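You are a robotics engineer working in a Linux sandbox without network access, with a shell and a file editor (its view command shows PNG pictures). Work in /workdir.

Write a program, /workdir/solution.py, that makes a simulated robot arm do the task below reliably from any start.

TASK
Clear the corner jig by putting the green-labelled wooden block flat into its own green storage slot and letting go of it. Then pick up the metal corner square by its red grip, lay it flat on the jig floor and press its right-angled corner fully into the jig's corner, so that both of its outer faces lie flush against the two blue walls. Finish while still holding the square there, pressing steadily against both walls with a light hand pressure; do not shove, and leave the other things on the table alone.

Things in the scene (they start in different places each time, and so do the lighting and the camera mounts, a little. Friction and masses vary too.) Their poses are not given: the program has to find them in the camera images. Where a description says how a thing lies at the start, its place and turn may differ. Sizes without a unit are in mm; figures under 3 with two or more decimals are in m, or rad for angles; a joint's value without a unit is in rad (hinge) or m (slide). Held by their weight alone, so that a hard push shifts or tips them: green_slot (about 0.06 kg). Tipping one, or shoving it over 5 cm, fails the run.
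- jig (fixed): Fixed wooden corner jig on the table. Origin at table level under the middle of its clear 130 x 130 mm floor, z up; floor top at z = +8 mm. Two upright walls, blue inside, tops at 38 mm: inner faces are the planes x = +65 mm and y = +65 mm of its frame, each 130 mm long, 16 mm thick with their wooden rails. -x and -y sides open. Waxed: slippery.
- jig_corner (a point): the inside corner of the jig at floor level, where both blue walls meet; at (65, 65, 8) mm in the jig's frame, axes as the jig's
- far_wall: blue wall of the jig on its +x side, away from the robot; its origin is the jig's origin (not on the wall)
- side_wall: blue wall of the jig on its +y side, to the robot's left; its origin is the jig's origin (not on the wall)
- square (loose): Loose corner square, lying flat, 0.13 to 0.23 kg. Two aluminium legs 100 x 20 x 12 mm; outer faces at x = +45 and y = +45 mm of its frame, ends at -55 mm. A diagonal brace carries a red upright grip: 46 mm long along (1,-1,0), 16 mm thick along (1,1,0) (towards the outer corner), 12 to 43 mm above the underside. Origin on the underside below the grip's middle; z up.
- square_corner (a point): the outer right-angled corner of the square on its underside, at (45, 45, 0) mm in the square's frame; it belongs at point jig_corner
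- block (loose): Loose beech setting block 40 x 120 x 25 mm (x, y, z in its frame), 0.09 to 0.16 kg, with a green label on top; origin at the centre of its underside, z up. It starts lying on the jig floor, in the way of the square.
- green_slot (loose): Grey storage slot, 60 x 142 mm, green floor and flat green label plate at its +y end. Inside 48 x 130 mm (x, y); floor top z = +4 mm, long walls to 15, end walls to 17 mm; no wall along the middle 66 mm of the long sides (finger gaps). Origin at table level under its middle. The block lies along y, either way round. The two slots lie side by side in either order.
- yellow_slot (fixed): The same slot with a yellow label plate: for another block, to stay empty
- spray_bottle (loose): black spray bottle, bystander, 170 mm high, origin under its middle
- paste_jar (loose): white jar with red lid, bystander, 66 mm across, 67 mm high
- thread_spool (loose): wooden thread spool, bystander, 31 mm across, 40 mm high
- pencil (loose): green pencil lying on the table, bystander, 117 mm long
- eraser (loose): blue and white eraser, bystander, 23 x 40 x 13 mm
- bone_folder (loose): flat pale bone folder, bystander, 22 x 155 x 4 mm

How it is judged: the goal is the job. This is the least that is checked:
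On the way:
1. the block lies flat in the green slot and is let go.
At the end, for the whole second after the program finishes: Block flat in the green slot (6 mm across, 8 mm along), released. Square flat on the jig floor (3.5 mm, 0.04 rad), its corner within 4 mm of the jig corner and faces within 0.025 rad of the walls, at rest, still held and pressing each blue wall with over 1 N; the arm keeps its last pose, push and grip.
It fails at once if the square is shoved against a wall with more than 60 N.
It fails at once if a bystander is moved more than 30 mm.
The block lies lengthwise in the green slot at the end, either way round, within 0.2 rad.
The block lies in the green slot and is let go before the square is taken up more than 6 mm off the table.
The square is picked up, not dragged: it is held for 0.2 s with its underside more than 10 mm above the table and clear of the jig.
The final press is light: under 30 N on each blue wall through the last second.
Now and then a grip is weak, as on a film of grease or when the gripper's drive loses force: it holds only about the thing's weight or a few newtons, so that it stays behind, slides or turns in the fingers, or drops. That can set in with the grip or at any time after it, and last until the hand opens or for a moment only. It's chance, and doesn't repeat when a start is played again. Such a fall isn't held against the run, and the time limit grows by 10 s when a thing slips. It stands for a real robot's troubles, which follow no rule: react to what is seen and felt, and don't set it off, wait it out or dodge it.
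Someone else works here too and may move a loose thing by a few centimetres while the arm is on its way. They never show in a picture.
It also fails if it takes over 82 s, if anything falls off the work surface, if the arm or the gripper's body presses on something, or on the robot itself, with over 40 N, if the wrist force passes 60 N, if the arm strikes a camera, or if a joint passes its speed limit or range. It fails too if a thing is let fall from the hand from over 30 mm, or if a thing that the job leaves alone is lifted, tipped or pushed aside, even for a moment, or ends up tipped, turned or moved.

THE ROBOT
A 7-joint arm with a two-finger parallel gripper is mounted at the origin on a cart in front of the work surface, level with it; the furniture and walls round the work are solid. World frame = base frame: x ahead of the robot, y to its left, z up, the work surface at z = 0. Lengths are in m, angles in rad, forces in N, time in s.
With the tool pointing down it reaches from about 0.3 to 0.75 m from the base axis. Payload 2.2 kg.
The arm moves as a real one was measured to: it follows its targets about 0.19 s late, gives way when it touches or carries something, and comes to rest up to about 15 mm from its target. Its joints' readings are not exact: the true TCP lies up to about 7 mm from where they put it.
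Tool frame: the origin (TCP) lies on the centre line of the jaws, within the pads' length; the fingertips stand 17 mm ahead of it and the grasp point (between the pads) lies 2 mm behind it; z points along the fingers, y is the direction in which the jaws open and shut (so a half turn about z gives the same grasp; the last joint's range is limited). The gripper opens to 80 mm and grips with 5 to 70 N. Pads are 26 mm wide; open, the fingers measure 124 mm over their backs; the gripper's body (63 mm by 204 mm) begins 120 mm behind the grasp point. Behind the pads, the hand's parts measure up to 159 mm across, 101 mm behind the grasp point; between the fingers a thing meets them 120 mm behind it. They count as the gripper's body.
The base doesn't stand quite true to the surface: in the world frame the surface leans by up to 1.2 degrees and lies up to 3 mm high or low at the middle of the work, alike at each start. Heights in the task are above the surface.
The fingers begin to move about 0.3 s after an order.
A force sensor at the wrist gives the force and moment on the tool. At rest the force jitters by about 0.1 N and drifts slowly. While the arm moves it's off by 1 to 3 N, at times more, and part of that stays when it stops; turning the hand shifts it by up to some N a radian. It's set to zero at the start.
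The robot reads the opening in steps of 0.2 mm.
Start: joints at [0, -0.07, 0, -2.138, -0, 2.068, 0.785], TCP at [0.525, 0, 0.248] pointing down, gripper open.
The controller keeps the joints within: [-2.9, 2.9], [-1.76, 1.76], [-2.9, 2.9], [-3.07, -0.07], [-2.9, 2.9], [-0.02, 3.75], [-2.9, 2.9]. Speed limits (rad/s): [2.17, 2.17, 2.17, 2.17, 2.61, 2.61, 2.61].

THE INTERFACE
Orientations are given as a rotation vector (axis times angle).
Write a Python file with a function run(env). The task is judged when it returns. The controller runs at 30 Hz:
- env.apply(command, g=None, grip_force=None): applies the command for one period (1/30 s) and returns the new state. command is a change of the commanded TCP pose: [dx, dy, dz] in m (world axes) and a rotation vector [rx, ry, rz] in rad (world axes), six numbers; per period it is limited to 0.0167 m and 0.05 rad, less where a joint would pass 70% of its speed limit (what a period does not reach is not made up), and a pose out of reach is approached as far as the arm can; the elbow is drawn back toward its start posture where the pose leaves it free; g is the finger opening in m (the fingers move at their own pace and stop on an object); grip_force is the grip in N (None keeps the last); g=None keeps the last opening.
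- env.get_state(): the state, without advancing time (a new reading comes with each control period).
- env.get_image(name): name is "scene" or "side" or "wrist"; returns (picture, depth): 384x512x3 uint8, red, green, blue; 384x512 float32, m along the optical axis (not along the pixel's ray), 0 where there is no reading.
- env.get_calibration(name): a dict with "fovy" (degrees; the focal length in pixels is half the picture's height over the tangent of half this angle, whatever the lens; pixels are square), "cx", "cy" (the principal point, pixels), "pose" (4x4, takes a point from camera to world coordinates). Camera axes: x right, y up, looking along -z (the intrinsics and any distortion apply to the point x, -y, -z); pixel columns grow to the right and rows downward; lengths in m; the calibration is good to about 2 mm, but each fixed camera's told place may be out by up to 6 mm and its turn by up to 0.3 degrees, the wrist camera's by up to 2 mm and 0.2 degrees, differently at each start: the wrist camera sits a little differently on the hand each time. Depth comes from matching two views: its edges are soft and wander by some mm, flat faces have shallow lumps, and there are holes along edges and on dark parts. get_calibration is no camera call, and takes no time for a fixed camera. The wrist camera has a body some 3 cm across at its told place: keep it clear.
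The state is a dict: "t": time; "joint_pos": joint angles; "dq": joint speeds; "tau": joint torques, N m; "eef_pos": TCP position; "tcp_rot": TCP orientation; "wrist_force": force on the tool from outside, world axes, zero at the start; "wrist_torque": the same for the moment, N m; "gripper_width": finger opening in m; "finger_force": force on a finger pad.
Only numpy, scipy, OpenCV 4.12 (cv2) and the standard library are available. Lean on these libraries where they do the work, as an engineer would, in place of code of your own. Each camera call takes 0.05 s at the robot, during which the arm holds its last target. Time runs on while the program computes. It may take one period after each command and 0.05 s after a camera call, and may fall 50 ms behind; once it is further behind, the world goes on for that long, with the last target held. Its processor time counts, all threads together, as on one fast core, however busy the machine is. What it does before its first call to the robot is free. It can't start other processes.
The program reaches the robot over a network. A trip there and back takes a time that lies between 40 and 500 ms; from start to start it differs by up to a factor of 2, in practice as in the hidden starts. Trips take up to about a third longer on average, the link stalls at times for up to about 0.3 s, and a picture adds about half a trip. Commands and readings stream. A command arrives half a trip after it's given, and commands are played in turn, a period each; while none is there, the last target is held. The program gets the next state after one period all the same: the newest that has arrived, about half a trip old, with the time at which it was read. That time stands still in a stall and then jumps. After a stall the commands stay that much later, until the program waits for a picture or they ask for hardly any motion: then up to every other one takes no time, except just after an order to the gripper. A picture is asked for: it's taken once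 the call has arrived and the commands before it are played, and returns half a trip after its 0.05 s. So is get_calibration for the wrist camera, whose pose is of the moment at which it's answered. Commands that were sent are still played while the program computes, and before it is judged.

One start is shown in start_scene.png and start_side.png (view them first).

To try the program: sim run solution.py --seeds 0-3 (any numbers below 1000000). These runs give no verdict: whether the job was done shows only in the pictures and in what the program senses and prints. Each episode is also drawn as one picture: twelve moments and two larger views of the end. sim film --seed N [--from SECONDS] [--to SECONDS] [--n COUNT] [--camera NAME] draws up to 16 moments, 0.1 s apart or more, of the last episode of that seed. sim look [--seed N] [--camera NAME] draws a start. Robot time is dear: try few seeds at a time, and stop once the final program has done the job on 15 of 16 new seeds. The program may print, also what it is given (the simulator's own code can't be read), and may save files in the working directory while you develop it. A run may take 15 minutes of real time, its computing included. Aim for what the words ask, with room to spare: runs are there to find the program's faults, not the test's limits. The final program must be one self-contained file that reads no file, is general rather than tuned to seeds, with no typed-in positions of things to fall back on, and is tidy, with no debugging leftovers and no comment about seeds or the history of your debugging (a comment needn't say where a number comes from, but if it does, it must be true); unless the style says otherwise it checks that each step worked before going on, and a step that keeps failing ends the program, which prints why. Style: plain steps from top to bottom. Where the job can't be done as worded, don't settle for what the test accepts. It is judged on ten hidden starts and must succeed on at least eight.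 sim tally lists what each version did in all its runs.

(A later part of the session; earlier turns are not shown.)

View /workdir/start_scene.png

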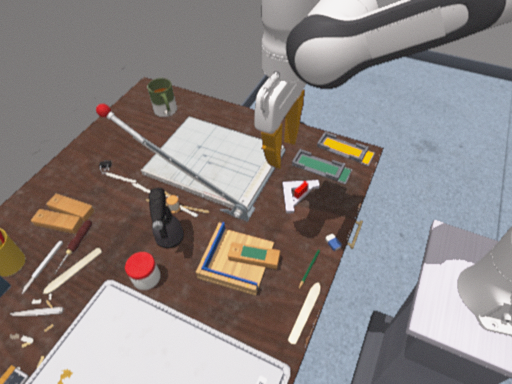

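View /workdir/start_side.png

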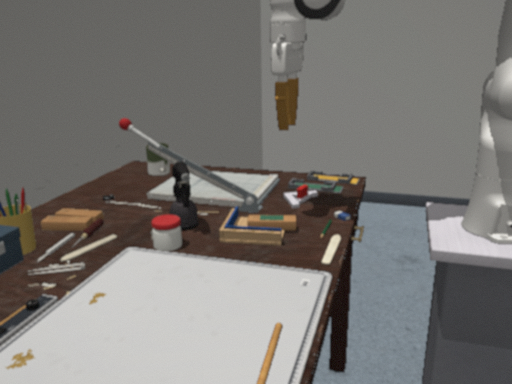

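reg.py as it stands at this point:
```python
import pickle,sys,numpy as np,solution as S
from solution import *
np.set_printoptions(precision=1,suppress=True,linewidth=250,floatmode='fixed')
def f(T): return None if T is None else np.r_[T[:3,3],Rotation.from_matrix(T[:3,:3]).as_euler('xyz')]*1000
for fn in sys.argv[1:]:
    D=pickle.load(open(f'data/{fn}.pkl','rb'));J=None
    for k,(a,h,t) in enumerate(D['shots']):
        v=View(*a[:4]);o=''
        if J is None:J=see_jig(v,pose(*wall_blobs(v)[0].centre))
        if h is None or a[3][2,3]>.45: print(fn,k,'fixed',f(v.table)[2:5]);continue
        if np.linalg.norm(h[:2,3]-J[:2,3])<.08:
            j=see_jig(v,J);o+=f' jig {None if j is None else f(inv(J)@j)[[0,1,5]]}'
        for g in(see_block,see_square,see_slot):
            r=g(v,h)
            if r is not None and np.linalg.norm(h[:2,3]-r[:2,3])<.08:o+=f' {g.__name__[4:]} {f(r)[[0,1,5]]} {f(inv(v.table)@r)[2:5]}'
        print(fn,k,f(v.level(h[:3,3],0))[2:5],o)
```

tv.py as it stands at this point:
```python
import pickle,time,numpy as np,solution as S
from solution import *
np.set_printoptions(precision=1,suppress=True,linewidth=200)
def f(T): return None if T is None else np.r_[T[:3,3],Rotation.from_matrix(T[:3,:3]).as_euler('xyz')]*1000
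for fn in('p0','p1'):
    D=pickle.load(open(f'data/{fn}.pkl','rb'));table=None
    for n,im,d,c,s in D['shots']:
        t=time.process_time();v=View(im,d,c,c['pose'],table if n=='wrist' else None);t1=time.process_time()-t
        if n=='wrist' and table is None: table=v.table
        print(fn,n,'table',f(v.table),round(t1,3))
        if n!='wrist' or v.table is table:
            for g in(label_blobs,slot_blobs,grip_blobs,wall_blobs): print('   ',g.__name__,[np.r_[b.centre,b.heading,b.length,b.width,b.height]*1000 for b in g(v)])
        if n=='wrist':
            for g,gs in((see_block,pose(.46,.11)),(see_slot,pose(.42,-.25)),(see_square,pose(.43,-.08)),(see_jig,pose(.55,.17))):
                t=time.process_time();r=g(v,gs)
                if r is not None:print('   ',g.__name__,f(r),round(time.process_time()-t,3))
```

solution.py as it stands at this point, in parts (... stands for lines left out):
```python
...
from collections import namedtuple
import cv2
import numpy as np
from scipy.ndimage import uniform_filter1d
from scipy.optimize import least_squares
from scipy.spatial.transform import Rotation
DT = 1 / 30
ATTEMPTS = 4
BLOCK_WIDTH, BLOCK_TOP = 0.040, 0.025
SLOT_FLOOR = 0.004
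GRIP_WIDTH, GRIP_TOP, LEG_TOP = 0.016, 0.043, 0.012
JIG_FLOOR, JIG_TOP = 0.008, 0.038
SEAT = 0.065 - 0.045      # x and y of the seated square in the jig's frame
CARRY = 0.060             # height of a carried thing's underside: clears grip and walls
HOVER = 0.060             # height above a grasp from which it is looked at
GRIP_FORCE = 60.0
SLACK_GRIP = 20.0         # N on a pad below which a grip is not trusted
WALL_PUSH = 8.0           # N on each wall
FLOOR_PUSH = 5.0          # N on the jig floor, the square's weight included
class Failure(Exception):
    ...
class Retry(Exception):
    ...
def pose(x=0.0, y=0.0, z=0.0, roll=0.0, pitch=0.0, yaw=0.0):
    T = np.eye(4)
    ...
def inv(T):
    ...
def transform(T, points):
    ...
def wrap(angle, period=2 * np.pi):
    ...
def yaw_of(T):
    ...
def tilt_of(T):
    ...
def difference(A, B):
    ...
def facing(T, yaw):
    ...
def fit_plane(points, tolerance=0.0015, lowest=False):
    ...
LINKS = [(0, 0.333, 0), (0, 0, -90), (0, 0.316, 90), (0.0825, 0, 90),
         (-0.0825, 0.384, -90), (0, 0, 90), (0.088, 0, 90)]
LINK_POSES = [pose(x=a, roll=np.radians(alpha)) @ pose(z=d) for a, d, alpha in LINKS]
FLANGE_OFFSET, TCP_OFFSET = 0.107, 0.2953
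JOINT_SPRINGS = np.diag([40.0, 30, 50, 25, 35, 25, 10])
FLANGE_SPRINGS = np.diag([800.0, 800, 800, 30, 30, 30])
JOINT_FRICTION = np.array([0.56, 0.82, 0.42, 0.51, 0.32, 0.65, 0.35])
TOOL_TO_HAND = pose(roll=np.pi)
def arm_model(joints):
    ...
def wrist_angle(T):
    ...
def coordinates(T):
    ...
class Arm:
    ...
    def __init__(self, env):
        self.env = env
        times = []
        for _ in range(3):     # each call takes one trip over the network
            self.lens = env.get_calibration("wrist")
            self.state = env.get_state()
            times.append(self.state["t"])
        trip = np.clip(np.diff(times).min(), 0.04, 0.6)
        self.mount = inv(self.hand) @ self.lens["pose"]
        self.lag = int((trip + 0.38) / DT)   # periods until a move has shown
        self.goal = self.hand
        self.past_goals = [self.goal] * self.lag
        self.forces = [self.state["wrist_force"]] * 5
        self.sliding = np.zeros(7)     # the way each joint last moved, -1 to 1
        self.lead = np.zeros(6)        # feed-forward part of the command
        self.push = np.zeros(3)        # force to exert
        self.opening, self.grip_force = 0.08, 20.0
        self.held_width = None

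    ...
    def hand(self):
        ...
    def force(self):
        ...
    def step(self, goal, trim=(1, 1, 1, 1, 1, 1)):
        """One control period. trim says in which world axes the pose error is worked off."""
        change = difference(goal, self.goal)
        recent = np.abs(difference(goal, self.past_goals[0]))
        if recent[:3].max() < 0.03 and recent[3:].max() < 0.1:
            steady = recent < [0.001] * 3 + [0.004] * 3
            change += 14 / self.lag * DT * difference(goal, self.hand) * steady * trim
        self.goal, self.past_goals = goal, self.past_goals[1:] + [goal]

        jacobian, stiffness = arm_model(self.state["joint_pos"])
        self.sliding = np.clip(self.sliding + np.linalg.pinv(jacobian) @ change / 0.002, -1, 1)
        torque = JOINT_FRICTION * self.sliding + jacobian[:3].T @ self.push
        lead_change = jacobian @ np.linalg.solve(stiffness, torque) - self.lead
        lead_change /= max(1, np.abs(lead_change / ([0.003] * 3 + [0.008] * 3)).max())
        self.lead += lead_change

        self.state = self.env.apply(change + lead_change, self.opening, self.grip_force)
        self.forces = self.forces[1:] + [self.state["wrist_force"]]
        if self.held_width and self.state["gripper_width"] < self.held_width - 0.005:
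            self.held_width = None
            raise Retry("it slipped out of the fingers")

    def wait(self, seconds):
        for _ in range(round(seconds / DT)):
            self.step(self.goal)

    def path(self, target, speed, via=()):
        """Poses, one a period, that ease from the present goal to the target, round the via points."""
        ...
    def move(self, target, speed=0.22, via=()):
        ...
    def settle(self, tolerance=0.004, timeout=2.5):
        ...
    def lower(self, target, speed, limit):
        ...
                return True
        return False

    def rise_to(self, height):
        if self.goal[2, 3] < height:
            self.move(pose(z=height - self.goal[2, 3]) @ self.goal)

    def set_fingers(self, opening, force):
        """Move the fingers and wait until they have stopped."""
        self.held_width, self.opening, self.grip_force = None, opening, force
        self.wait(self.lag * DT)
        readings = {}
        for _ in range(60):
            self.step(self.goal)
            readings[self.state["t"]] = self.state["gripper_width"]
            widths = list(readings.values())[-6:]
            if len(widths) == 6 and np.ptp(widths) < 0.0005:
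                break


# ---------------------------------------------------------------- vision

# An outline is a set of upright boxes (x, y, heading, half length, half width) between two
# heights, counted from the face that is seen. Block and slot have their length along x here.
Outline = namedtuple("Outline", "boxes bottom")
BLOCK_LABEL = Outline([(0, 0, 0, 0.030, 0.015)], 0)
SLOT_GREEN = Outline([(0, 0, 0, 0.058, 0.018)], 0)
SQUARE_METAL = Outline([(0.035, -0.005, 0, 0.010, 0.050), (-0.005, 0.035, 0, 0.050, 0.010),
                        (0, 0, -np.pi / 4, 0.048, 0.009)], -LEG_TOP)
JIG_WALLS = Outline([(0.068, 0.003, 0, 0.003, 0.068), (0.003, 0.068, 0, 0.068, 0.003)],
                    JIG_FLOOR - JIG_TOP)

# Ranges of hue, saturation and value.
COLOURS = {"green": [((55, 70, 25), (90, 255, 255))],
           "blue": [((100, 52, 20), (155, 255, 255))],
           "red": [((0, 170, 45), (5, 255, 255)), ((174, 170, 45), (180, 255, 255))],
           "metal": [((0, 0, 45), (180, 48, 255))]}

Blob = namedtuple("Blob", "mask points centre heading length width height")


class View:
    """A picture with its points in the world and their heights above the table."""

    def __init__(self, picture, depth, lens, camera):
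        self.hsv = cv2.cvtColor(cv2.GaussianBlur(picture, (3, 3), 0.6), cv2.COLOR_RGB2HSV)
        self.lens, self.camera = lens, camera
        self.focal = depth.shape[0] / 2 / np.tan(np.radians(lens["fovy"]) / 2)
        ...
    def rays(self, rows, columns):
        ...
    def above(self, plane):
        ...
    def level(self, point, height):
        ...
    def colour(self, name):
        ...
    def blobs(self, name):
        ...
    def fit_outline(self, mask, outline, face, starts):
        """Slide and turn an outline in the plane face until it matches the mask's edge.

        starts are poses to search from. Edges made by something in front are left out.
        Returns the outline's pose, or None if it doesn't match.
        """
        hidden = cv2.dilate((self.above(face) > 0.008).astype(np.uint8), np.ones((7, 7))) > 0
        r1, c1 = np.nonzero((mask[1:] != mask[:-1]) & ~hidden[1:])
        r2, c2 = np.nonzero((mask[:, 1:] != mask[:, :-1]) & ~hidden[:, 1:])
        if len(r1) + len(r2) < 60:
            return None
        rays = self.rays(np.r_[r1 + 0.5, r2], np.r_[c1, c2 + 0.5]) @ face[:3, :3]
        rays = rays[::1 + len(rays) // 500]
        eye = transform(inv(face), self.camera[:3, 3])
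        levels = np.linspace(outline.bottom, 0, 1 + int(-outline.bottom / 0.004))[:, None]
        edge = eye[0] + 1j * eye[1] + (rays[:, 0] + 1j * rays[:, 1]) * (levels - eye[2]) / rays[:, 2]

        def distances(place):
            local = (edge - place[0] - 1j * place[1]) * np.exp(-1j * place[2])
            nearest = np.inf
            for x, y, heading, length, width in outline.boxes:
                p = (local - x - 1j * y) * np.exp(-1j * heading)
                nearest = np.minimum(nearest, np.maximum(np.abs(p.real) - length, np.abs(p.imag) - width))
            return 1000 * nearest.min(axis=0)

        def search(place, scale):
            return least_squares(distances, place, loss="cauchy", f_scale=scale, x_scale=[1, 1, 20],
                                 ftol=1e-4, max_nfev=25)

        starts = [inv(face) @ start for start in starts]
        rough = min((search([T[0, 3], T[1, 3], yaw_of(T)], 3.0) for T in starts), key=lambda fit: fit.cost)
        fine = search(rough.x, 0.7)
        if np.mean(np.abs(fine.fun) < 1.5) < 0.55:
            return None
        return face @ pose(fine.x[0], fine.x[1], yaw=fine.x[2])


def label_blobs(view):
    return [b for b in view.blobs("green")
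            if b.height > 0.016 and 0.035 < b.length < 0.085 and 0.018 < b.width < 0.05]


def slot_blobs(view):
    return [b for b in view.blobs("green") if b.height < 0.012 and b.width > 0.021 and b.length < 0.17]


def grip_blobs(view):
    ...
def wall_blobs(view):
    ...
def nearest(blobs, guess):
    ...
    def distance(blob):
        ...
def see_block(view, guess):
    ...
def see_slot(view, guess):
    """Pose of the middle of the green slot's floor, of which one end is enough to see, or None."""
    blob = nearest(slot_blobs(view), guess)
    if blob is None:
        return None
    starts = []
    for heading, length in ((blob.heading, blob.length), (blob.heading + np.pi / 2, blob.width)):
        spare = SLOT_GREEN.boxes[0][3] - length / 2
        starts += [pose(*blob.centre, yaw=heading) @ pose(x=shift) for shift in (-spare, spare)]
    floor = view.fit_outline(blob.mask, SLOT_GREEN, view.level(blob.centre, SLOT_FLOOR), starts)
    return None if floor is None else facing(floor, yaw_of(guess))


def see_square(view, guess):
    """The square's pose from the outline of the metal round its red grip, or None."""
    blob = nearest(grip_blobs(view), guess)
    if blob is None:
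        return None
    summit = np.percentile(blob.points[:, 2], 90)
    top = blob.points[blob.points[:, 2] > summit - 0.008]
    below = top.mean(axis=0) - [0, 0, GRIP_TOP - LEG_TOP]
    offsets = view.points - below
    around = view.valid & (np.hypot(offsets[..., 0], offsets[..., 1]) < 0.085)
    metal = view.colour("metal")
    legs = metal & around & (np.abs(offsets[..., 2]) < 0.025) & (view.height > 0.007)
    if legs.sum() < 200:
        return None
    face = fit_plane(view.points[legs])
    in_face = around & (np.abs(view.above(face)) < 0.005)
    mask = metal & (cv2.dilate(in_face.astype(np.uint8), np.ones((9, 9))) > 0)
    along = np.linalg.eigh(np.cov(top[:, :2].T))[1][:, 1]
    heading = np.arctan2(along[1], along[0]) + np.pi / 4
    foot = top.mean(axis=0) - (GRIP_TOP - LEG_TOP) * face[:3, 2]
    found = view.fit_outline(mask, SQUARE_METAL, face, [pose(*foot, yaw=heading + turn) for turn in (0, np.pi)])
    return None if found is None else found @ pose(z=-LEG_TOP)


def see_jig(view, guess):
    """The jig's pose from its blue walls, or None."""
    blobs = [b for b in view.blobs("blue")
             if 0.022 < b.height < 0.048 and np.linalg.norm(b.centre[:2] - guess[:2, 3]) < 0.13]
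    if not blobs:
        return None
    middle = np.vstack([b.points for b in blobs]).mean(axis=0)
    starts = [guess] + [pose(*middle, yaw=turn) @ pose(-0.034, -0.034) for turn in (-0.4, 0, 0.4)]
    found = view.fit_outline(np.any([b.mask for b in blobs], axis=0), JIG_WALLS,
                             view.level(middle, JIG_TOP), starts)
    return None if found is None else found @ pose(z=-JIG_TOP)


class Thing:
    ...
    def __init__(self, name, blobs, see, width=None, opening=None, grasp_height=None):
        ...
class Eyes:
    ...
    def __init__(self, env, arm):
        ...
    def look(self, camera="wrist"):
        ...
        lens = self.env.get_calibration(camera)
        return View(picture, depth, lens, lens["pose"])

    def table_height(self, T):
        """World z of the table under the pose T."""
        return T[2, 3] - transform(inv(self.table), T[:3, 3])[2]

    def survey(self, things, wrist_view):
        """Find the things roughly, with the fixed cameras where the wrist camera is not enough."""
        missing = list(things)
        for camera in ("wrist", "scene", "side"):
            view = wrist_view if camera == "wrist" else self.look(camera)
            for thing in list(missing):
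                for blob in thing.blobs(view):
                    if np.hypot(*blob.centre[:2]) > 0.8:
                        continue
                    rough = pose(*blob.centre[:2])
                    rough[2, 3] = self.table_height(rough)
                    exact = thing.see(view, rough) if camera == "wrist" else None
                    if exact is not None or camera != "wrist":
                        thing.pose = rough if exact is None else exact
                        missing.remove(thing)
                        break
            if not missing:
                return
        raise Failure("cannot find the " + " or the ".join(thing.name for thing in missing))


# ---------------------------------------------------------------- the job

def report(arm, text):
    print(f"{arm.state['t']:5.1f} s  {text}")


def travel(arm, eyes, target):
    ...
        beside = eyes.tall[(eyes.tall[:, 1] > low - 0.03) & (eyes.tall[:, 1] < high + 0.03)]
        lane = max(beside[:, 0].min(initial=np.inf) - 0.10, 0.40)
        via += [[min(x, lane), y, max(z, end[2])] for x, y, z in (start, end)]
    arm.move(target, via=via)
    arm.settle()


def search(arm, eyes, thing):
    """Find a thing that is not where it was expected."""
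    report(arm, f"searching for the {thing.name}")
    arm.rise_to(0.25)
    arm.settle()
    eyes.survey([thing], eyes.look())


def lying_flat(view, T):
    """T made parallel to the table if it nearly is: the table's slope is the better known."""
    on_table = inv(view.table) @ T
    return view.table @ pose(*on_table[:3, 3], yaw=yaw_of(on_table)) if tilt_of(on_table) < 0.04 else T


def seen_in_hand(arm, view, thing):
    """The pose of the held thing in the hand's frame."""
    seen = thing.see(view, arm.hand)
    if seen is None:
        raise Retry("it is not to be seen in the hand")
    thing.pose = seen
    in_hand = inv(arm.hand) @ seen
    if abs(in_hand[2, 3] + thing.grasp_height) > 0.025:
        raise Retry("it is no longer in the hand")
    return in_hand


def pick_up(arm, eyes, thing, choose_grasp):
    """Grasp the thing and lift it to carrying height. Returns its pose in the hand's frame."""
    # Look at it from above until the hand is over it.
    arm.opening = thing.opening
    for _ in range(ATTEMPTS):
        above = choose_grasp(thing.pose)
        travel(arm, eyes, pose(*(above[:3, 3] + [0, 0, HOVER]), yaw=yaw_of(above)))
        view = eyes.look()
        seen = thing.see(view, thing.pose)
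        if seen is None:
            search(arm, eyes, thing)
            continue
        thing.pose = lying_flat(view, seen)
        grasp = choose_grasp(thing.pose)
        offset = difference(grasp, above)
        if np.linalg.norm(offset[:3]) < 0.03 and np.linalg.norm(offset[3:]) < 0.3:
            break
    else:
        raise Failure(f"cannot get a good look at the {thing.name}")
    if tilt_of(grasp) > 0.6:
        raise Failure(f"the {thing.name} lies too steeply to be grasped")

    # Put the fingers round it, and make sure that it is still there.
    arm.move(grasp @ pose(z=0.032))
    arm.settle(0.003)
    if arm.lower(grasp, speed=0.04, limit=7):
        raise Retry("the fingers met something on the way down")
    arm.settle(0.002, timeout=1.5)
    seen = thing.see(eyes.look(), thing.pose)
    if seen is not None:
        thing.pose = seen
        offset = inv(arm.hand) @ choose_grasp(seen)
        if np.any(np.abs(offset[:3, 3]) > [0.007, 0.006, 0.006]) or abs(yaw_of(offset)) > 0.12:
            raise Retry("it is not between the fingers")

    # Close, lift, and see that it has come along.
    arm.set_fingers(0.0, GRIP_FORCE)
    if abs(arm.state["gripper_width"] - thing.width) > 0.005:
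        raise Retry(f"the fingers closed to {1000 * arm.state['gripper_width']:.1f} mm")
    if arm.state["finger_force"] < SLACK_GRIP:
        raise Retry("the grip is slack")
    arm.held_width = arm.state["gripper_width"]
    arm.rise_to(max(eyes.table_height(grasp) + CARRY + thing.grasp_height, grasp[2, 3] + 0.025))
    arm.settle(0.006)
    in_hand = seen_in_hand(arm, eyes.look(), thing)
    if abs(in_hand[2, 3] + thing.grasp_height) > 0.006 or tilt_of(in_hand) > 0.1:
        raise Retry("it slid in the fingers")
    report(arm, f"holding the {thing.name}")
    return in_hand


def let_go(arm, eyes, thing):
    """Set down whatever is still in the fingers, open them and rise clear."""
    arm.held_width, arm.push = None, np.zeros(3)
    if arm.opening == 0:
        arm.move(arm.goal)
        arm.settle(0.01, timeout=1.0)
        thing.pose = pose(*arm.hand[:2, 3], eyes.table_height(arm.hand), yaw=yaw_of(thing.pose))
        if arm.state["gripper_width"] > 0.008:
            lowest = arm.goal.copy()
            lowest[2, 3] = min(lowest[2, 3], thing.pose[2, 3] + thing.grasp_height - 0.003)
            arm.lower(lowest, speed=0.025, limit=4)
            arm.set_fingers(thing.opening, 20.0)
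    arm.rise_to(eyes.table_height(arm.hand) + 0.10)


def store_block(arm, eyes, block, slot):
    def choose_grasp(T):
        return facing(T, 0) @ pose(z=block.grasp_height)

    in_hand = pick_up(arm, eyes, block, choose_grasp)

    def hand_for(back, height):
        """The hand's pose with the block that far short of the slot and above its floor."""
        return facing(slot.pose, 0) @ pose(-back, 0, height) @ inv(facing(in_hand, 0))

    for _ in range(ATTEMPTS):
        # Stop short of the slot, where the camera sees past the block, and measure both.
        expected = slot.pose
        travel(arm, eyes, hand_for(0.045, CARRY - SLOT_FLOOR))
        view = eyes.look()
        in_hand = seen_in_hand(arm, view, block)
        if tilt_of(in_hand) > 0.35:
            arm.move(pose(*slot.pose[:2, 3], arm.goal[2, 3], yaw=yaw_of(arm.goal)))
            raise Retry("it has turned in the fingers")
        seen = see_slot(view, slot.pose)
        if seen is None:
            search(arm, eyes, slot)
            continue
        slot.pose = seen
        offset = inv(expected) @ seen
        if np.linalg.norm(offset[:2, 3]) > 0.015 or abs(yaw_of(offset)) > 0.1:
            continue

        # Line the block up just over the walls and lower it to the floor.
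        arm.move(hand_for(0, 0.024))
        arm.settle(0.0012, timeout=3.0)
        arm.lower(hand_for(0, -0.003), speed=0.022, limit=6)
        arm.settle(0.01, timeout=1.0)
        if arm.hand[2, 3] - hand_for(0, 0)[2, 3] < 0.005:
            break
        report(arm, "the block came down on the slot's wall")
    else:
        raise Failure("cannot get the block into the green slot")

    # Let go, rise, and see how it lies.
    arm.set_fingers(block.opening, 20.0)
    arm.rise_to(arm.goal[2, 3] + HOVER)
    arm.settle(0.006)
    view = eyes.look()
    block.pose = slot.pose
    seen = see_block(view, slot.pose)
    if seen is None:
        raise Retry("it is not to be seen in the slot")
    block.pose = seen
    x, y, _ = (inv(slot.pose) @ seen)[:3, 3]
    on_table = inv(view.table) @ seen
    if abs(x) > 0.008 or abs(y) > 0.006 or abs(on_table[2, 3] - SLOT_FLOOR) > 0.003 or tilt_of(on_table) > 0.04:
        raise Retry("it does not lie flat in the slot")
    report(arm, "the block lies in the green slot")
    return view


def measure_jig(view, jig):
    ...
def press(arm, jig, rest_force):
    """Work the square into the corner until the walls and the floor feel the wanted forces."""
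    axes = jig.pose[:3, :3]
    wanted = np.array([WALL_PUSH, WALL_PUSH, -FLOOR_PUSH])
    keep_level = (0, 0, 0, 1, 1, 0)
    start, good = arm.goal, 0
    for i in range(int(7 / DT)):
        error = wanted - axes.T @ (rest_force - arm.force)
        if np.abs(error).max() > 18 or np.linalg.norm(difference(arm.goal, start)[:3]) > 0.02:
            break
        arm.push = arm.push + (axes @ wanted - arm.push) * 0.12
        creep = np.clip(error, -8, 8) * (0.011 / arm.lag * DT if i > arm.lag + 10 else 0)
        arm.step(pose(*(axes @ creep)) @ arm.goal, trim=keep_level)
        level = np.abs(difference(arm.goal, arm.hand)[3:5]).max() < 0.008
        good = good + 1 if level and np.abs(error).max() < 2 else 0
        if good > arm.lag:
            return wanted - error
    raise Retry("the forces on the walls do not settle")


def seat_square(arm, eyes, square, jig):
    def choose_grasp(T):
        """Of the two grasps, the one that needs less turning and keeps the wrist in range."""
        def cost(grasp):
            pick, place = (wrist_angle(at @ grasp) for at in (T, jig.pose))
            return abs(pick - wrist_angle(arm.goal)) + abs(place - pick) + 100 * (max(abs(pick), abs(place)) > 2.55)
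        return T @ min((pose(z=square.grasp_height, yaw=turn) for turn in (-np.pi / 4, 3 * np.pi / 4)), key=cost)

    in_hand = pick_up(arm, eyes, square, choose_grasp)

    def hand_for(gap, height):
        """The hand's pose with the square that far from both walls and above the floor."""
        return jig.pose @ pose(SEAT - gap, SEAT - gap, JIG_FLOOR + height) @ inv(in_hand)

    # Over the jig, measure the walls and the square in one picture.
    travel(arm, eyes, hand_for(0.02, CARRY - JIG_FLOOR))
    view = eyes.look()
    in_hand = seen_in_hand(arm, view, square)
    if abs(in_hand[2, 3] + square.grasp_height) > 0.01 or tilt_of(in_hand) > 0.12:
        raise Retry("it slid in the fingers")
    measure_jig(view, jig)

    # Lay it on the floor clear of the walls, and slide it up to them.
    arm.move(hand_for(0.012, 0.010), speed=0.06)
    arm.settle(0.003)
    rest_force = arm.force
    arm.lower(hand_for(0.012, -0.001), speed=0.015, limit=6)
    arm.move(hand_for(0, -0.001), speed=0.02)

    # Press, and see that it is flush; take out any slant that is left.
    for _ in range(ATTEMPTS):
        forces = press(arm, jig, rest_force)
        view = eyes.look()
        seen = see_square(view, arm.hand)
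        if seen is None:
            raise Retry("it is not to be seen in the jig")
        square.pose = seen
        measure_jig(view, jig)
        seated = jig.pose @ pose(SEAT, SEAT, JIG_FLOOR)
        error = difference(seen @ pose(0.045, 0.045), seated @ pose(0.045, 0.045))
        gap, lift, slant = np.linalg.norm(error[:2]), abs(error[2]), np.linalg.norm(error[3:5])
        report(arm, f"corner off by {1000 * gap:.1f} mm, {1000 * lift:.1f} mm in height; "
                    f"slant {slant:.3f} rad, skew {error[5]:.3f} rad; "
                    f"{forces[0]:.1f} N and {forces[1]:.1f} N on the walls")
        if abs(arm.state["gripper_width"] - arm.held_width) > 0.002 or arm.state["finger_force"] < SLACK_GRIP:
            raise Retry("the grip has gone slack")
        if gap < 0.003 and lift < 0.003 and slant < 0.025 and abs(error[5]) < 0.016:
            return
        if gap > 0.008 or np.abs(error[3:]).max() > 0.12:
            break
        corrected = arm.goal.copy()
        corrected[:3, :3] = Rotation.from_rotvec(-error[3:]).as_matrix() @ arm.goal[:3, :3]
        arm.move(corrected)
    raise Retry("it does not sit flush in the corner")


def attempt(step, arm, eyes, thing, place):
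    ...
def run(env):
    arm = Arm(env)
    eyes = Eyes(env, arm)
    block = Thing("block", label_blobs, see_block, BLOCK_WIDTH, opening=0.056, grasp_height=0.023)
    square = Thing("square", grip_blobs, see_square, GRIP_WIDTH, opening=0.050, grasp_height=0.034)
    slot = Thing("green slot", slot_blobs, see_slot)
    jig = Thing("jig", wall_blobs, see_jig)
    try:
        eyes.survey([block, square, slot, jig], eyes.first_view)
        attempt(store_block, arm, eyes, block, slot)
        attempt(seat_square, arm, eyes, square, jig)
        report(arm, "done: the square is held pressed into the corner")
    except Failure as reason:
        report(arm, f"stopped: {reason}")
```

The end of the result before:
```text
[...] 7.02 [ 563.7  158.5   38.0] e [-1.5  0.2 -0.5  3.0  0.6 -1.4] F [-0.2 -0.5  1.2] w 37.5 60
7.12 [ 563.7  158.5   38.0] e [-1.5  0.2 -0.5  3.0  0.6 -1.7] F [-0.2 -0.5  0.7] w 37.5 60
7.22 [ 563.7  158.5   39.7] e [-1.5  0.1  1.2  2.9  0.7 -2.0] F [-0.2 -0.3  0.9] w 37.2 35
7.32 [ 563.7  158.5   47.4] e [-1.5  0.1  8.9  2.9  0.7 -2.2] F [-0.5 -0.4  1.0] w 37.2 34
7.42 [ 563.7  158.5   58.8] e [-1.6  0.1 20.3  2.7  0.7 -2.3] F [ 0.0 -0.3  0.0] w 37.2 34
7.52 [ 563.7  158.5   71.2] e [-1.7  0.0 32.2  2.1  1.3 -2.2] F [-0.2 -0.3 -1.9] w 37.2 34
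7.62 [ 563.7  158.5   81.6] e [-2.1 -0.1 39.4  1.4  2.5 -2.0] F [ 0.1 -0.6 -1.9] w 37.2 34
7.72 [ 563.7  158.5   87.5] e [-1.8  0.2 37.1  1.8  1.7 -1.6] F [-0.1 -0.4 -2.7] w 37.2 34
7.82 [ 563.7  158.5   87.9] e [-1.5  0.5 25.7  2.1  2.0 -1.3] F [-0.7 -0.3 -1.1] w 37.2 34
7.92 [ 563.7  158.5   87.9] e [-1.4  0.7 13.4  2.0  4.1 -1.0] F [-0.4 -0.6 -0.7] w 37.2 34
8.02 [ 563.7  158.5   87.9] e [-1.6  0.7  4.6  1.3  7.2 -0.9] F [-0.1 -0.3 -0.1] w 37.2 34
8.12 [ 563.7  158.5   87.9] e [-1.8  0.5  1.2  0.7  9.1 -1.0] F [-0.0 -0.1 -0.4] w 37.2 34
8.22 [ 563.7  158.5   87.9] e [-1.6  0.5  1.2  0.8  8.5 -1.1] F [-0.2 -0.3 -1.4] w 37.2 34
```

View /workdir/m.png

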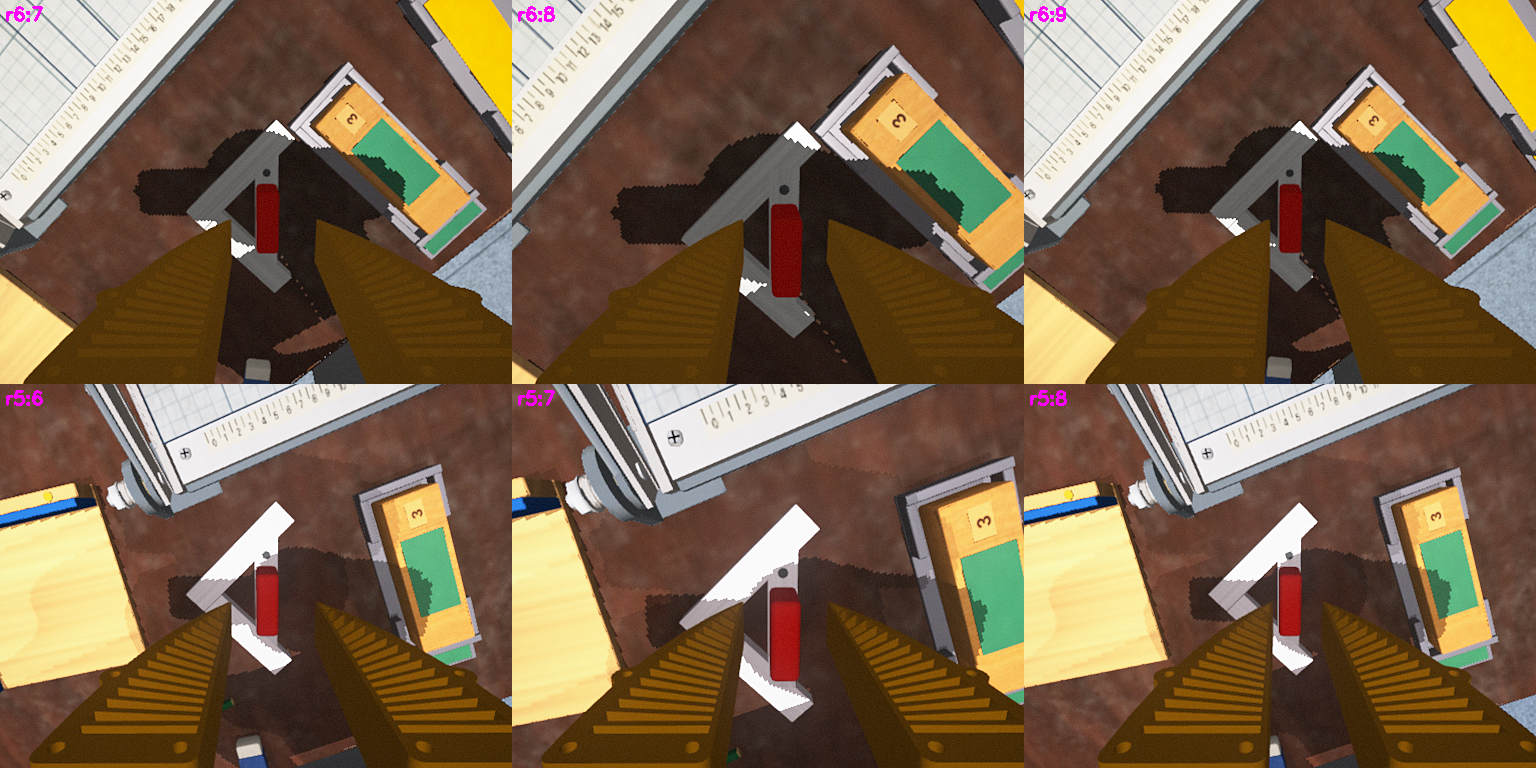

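```bash
cd /workdir; python3 - <<'E'
s=open('solution.py').read()
def rep(a,b):
    global s
    assert s.count(a)==1,a
    s=s.replace(a,b)
def between(a,b,new):
    global s
    i=s.index(a);j=s.index(b,i);s=s[:i]+new+s[j:]
between("        def search(place, scale):","\n\ndef label_blobs",'''        def match(start):
            place = [start[0, 3], start[1, 3], yaw_of(start)]
            for loss, scale in (("cauchy", 3.0), ("arctan", 1.2)):
                fit = least_squares(distances, place, loss=loss, f_scale=scale, x_scale=[1, 1, 20],
                                    ftol=1e-4, max_nfev=20)
                place = fit.x
            return fit

        best = min((match(inv(face) @ start) for start in starts), key=lambda fit: fit.cost)
        if np.mean(np.abs(best.fun) < 1.5) < outline.share:
            return None
        return face @ pose(best.x[0], best.x[1], yaw=best.x[2])
''')
rep("rays[::1 + len(rays) // 500]","rays[::1 + len(rays) // 400]")
between("# An outline is a set","# Ranges of hue",'''# An outline is a set of upright boxes (x, y, heading, half length, half width) that reach from
# the top face down to bottom. share is how much of the edge found in a picture must lie on it.
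# Block and slot have their length along x here.
Outline = namedtuple("Outline", "boxes bottom share")
BLOCK_LABEL = Outline([(0, 0, 0, 0.030, 0.015)], 0, 0.6)
SLOT_GREEN = Outline([(0, 0, 0, 0.058, 0.018)], 0, 0.75)
SQUARE_METAL = Outline([(0.035, -0.005, 0, 0.010, 0.050), (-0.005, 0.035, 0, 0.050, 0.010),
                        (0, 0, -np.pi / 4, 0.048, 0.009)], -LEG_TOP, 0.5)
JIG_WALLS = Outline([(0.068, 0.003, 0, 0.003, 0.068), (0.003, 0.068, 0, 0.068, 0.003)],
                    JIG_FLOOR - JIG_TOP, 0.55)

''')
rep("b.width > 0.021 and","b.width > 0.026 and")
between("    starts = []\n","    floor = view.fit_outline",'''    heading, length = blob.heading, blob.length
    if length < 0.052 and abs(wrap(heading - yaw_of(guess), np.pi)) > np.pi / 4:
        heading, length = heading + np.pi / 2, blob.width
    unseen = SLOT_GREEN.boxes[0][3] - length / 2
    starts = [pose(*blob.centre, yaw=heading) @ pose(x=shift) for shift in (-unseen, unseen)]
''')
between("    along = np.linalg.eigh(np.cov(top","    return None if found is None else found @ pose(z=-LEG_TOP)",'''    along = np.linalg.eigh(np.cov(top[:, :2].T))[1][:, 1]
    heading = np.arctan2(along[1], along[0]) + np.pi / 4
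    foot = top.mean(axis=0) - (GRIP_TOP - LEG_TOP) * face[:3, 2]
    starts = [pose(*foot, yaw=heading + turn) for turn in (0, np.pi)]

    # The corner lies on the side with more metal; keep to it, so as to leave grey neighbours out.
    in_face = metal & around & (np.abs(view.above(face)) < 0.004)
    points = view.points[in_face]
    local = [transform(inv(start), points) for start in starts]
    spans = [outline_distance(SQUARE_METAL, p[:, 0] + 1j * p[:, 1]) for p in local]
    side = np.argmax([np.sum(span < 0.001) for span in spans])
    in_face[in_face] = spans[side] < 0.012
    mask = metal & (cv2.dilate(in_face.astype(np.uint8), np.ones((9, 9))) > 0)
    found = view.fit_outline(mask, SQUARE_METAL, face, [starts[side]])
''')
rep('''    in_face = around & (np.abs(view.above(face)) < 0.005)
    mask = metal & (cv2.dilate(in_face.astype(np.uint8), np.ones((9, 9))) > 0)
''','')
between("            nearest = np.inf\n","\n        def match",'''            return 1000 * outline_distance(outline, local).min(axis=0)
''')
rep('''class View:''','''def outline_distance(outline, points):
    """Signed distance from the outline of points given as x + iy in its frame."""
    distances = []
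    for x, y, heading, length, width in outline.boxes:
        p = (points - x - 1j * y) * np.exp(-1j * heading)
        distances.append(np.maximum(np.abs(p.real) - length, np.abs(p.imag) - width))
    return np.min(distances, axis=0)


class View:''')
rep('''    starts = [guess] + [pose(*middle, yaw=turn) @ pose(-0.034, -0.034) for turn in (-0.4, 0, 0.4)]
''','''    starts = [guess @ pose(x, y) for x in (-0.004, 0.004) for y in (-0.004, 0.004)]
    starts += [pose(*middle, yaw=turn) @ pose(-0.034, -0.034) for turn in (-0.25, 0.25)]
''')
rep("((0, 0, 45), (180, 48, 255))","((0, 0, 38), (180, 48, 255))")

between("    def set_fingers","\n\n# ------",'''    def set_fingers(self, opening, force):
        """Move the fingers and wait until they have got there or stopped on something."""
        self.held_width, self.opening, self.grip_force = None, opening, force
        start, readings = self.state["gripper_width"], {}
        for _ in range(int(3 / DT)):
            self.step(self.goal)
            readings[self.state["t"]] = self.state["gripper_width"]
            widths = list(readings.values())[-6:]
            stopped = len(widths) == 6 and np.ptp(widths) < 0.0005 and abs(widths[-1] - start) > 0.003
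            if stopped or abs(widths[-1] - opening) < 0.002:
                break

    def check_grip(self):
        if self.state["finger_force"] < SLACK_GRIP:
            raise Retry("the grip has gone slack")
''')
between("    def wait(self","    def path(","")
rep('''    if arm.state["finger_force"] < SLACK_GRIP:
        raise Retry("the grip is slack")
''','''    arm.check_grip()
''')
rep('''        raise Retry("it slid in the fingers")
    report(arm, f"holding''','''        raise Retry("it slid in the fingers")
    arm.check_grip()
    report(arm, f"holding''')
rep('''        raise Retry("it slid in the fingers")
    measure_jig''','''        raise Retry("it slid in the fingers")
    arm.check_grip()
    measure_jig''')
rep('''        if abs(arm.state["gripper_width"] - arm.held_width) > 0.002 or arm.state["finger_force"] < SLACK_GRIP:
            raise Retry("the grip has gone slack")
''','''        arm.check_grip()
''')
rep('''trim=keep_level)
''','''trim=keep_level)
        arm.check_grip()
''')

between("    def survey(","\n\n# ------",'''    def survey(self, things, wrist_view):
        """Find things roughly, with the fixed cameras if need be. Returns those not found."""
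        missing = list(things)
        for camera in ("wrist", "scene", "side"):
            if not missing:
                break
            view = wrist_view if camera == "wrist" else self.look(camera)
            for thing in list(missing):
                ceiling = 0.058 if thing.pose is None else 0.1
                blobs = [b for b in thing.blobs(view) if b.height < ceiling and np.hypot(*b.centre[:2]) < 0.8]
                if thing.pose is not None:
                    blobs.sort(key=lambda b: np.linalg.norm(b.centre[:2] - thing.pose[:2, 3]))
                if not blobs:
                    continue
                found = pose(*blobs[0].centre)
                found[2, 3] = self.table_height(found) + thing.rough_height
                if camera == "wrist":
                    found = thing.see(view, found)
                if found is not None:
                    thing.pose = found
                    missing.remove(thing)
        return missing
'''.replace(" + thing.rough_height",""))
between("def search(","def lying_flat",'''def search(arm, eyes, things):
    """Look for things from high up, from several places if need be."""
    report(arm, "searching for the " + " and the ".join(thing.name for thing in things))
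    arm.rise_to(arm.home[2, 3])
    for place in (arm.goal, pose(-0.08, -0.12) @ arm.home, pose(-0.08, 0.12) @ arm.home):
        arm.move(place)
        arm.settle()
        things = eyes.survey(things, eyes.look())
        if not things:
            return
    raise Failure("cannot find the " + " or the ".join(thing.name for thing in things))


''')
rep("        self.goal = self.hand\n","        self.goal = self.home = self.hand\n")
rep("search(arm, eyes, thing)\n","search(arm, eyes, [thing])\n")
rep('''        eyes.survey([block, square, slot, jig], eyes.first_view)
''','''        missing = eyes.survey([block, square, slot, jig], eyes.first_view)
        if missing:
            search(arm, eyes, missing)
''')
between("def let_go(","def store_block",'''def let_go(arm, eyes, thing):
    """Set down whatever is still in the fingers, rise clear and open them."""
    arm.held_width, arm.push = None, np.zeros(3)
    if arm.opening == 0:
        # It is to be sought where the hand is now, from high enough to clear what it may lie on.
        table = eyes.table_height(arm.hand)
        thing.pose = pose(*arm.hand[:2, 3], table + 0.03, yaw=yaw_of(thing.pose))
        arm.settle(0.01, timeout=1.0)
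        if arm.state["gripper_width"] > 0.008:
            lowest = arm.goal.copy()
            lowest[2, 3] = min(lowest[2, 3], table + thing.grasp_height - 0.003)
            arm.lower(lowest, speed=0.025, limit=4)
            arm.set_fingers(thing.opening, GRIP_FORCE)
    arm.rise_to(eyes.table_height(arm.hand) + 0.11)
    arm.set_fingers(thing.opening, GRIP_FORCE)


''')
rep("arm.set_fingers(block.opening, 20.0)","arm.set_fingers(block.opening, GRIP_FORCE)")
s=s.replace(", GRIP_FORCE)",")").replace("def set_fingers(self, opening, force)","def set_fingers(self, opening)")
rep("self.held_width, self.opening, self.grip_force = None, opening, force","self.held_width, self.opening = None, opening")
rep("        self.opening, self.grip_force = 0.08, 20.0\n","        self.opening = 0.08\n")
rep("self.opening, self.grip_force)","self.opening, GRIP_FORCE)")
between("    def hand_for(back","        slot.pose = seen\n",'''    def hand_for(x, y, height):
        """The hand's pose with the block at that place over the slot's floor."""
        return facing(slot.pose, 0) @ pose(x, y, height) @ inv(facing(in_hand, 0))

    def measure_slot():
        """Stop short of the slot or beside it, so as to see past the block, and measure both."""
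        nonlocal in_hand
        for x, y in ((-0.045, 0), (-0.04, -0.06 * np.sign(slot.pose[1, 3]))):
            travel(arm, eyes, hand_for(x, y, CARRY - SLOT_FLOOR))
            view = eyes.look()
            in_hand = seen_in_hand(arm, view, block)
            if in_hand is None or tilt_of(in_hand) > 0.35:
                arm.move(pose(*slot.pose[:2, 3], arm.goal[2, 3], yaw=yaw_of(arm.goal)))
                raise Retry("it has slid or turned in the fingers")
            seen = see_slot(view, slot.pose)
            if seen is not None:
                return seen
        return None

    for _ in range(ATTEMPTS):
        # Measure the slot until it is found where it was expected.
        expected, seen = slot.pose, measure_slot()
        if seen is None:
            search(arm, eyes, [slot])
            continue
''')
rep("hand_for(0, 0.024)","hand_for(0, 0, 0.024)");rep("hand_for(0, -0.003)","hand_for(0, 0, -0.003)");rep("hand_for(0, 0)[2, 3]","hand_for(0, 0, 0)[2, 3]")
between("def seen_in_hand","def pick_up",'''def seen_in_hand(arm, view, thing):
    """The pose of the held thing in the hand's frame, or None if it is not to be seen there."""
    seen = thing.see(view, arm.hand)
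    if seen is None:
        return None
    thing.pose = seen
    in_hand = inv(arm.hand) @ seen
    return in_hand if abs(in_hand[2, 3] + thing.grasp_height) < 0.025 else None


''')
rep("    if abs(in_hand[2, 3] + thing.grasp_height) > 0.006","    if in_hand is None or abs(in_hand[2, 3] + thing.grasp_height) > 0.006")
rep("    if abs(in_hand[2, 3] + square.grasp_height)","    if in_hand is None or abs(in_hand[2, 3] + square.grasp_height)")
rep('''green slot")
    return view
''','''green slot")
''')
open('solution.py','w').write(s)
E
python3 reg.py r{2..9} > reg2.txt; grep -c square reg2.txt; grep -E "^r6|^r7|^r3 [0-9] |^r4" reg2.txt; python3 tv.py | grep see_ | awk '{print $1,$NF}' | sort | awk '{a[$1]+=$2;n[$1]++}END{for(k in a)print k,n[k],a[k]/n[k]}'
python3 - <<'E'
import pickle,numpy as np
from solution import *
for i in range(2,10):
    D=pickle.load(open(f'data/r{i}.pkl','rb'))
    view=View(*D['shots'][0][0][:4])
    tall = (view.height > CARRY - 0.008) & (view.height < 0.17)
    fingers = cv2.dilate((view.height > 0.17).astype(np.uint8), np.ones((15, 15))) > 0
    T = view.points[cv2.erode((tall & ~fingers).astype(np.uint8), np.ones((3, 3))) > 0]
    q=np.array([l[2]['joint_pos'] for l in D['log']]);w=np.array([wrist_angle(l[1]) for l in D['log']])
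    print(i,T[T[:,0].argmin()].round(3),q.min(0).round(2),q.max(0).round(2),abs(q[:,6]-w).max().round(2))
E
```

```text
55
r3 0 [ 7.0 -4.5  5.1]  square [ 487.5  -54.2 1222.5] [-0.1  2.4 -2.4]
r3 1 [ 8.1 -0.5  2.5]  jig [-0.9  5.3  5.5] block [ 535.8  164.2 -104.0] [ 8.2 -2.6  0.4]
r3 2 [7.6 2.1 1.8]  jig [-1.5  6.2  5.6] block [535.4 164.9 -95.5] [ 8.3 -0.2  0.3]
r3 3 [7.7 0.2 3.2]  jig [-1.3  5.3  4.4] block [ 534.3  163.6 -101.7] [56.8  1.2 -7.5]
r3 4 [ 5.6 -2.7 12.2]  block [ 415.2 -312.1  -54.0] [63.2 -0.5 -9.1] slot [ 455.5 -313.9  -47.5] [4.0 0.0 0.0]
r3 5 [ 5.0 -4.0 13.5]  block [ 453.3 -314.7  -49.7] [ 4.2 -1.1  0.1]
r3 6 [ 6.7 -1.8  5.4]  square [ 486.8  -51.9 1227.6] [-0.1  0.9 -0.5]
r3 7 [ 6.4 -0.3  6.2]  square [ 486.6  -50.1 1230.2] [-0.0  0.3  0.6]
r3 8 [ 6.8 -0.3  8.0]  square [ 488.0  -53.3 1225.1] [58.1 -4.3  0.3]
r3 9 [ 7.6 -3.6  1.1]  jig [0.1 5.1 5.5] square [ 546.1  159.4 -201.4] [57.4  3.9  8.5]
r4 0 [ 5.5 -7.1  4.7] 
r4 1 [ 6.6 -2.3  1.3]  jig [-0.7  5.3  3.2] block [ 497.1  154.0 -265.6] [ 8.3 -2.4 -0.3]
r4 2 [ 6.5 -0.5  2.1]  jig [-1.9  6.9  6.1] block [ 496.1  155.7 -263.2] [ 8.2 -0.1 -0.6]
r4 3 [ 6.6 -1.2  2.9]  jig [-1.6  6.0  5.6] block [ 495.3  153.3 -270.1] [57.1  0.1 -8.4]
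r4 4 [ 4.1 -5.2 11.1]  block [ 435.6 -295.3   52.7] [63.0 -2.9 -5.3] slot [ 478.4 -290.5   52.0] [4.0 0.0 0.0]
r4 5 [ 3.4 -6.0 12.4]  block [ 478.5 -292.1   49.2] [ 4.3 -3.0 -0.1]
r4 6 [ 5.1 -5.6  6.2]  square [  467.4   -87.4 -2977.4] [-0.1  1.0  0.0]
r4 7 [ 4.9 -3.2  6.3]  square [  467.5   -85.8 -2978.9] [-0.0 -0.6  0.6]
r4 8 [ 4.8 -4.8  8.3]  square [  468.5   -89.7 -2981.5] [59.0  6.5  1.9]
r4 9 [ 6.5 -1.1  1.5]  jig [-3.5  7.4  1.1] square [535.5 161.0 -93.7] [ 56.7 -17.1  -3.6]
r4 10 [6.4 1.4 0.9]  jig [-4.1  8.4  3.7] square [555.5 187.8 -89.3] [ 8.0 -0.9 -0.4]
r6 0 [ 6.9 -5.6  5.7] 
r6 1 [ 7.8 -0.9  2.4]  jig [-0.1  5.6  5.3] block [ 514.0  142.6 -102.0] [ 8.3 -1.8 -0.3]
r6 2 [7.8 0.7 2.8]  jig [-0.7  6.7  8.0] block [513.4 143.6 -99.0] [ 8.3 -3.5  0.6]
r6 3 [7.8 0.3 3.6]  jig [-0.6  6.1  6.7] block [ 512.9  141.2 -101.9] [56.9 -1.7 -7.5]
r6 4 [ 6.4 -3.3 10.7]  block [ 415.6 -224.0   69.2] [61.5 -2.8 -1.9] slot [ 447.5 -198.2   76.3] [4.0 0.0 0.0]
r6 5 [ 6.6 -4.0 10.5]  block [ 404.9 -200.0   76.9] [58.4  7.1  2.5] slot [ 447.0 -198.0   74.4] [4.0 0.0 0.0]
r6 6 [ 5.7 -3.1 12.0]  block [ 445.9 -198.9   71.6] [ 4.3 -1.4  0.2]
r6 7 [ 6.9 -3.1  6.4]  square [ 482.2 -106.8   14.4] [-0.1 -1.2  0.8]
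r6 8 [ 6.2 -2.1  6.7]  square [ 481.5 -105.3   18.1] [-0.0 -0.2  1.4]
r6 9 [ 6.3 -2.5  7.6]  square [ 481.4 -106.7   14.7] [-0.1 -2.0  0.5]
r6 10 [ 6.2 -2.0  6.9]  square [ 481.2 -105.7   13.7] [-0.1  1.6 -1.4]
r6 11 [ 6.1 -3.3  8.1]  square [ 482.6 -107.4   14.8] [58.4 -1.9 -2.3]
r6 12 [ 8.0 -2.3  0.6]  jig [ 0.7  3.9 10.7] square [548.9 153.7  27.5] [55.5 -1.4  5.4]
r6 13 [ 7.8 -0.2  0.1]  jig [-0.3  5.5  7.9] square [570.1 179.1  35.0] [ 7.9 -0.4 -0.1]
2 [0.605 0.047 0.06 ] [-0.37 -0.11 -0.29 -2.64 -0.07  2.07 -1.46] [ 0.36  0.42  0.16 -2.    0.01  2.68  0.95] 0.06
3 [0.605 0.044 0.061] [-0.57 -0.09 -0.31 -2.48 -0.03  2.07  0.17] [ 0.31  0.44  0.19 -1.96  0.04  2.61  2.08] 0.03
4 [0.607 0.043 0.058] [-0.49 -0.09 -0.28 -2.48 -0.08  2.07 -1.15] [ 0.29  0.39  0.21 -2.08  0.04  2.64  1.37] 0.06
5 [0.606 0.043 0.058] [-0.18 -0.09 -0.19 -2.52 -0.03  2.07  0.57] [ 0.29  0.48  0.12 -1.93  0.01  2.63  2.04] 0.02
6 [0.605 0.044 0.062] [-0.38 -0.09 -0.28 -2.54 -0.05  2.07  0.23] [ 0.28  0.41  0.19 -2.04  0.    2.64  1.86] 0.04
7 [0.607 0.045 0.061] [-0.55 -0.08 -0.21 -2.47 -0.03  2.07 -0.01] [ 0.28  0.6   0.15 -1.76  0.06  2.63  2.04] 0.04
8 [0.606 0.044 0.06 ] [-0.53 -0.09 -0.25 -2.4  -0.07  2.07 -1.2 ] [ 0.27  0.48  0.21 -1.93  0.06  2.58  1.17] 0.06
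9 [0.606 0.044 0.06 ] [-0.35 -0.09 -0.28 -2.54 -0.06  2.07 -1.14] [ 0.28  0.43  0.18 -2.02  0.    2.62  1.08] 0.05
Traceback (most recent call last):
  File "/workdir/reg.py", line 11, in <module>
    if np.linalg.norm(h[:2,3]-J[:2,3])<.08:
                              ~^^^^^^
TypeError: 'NoneType' object is not subscriptable
Traceback (most recent call last):
  File "/workdir/tv.py", line 8, in <module>
    t=time.process_time();v=View(im,d,c,c['pose'],table if n=='wrist' else None);t1=time.process_time()-t
                            ~~~~^^^^^^^^^^^^^^^^^^^^^^^^^^^^^^^^^^^^^^^^^^^^^^^^
TypeError: View.__init__() takes 5 positional arguments but 6 were given
```

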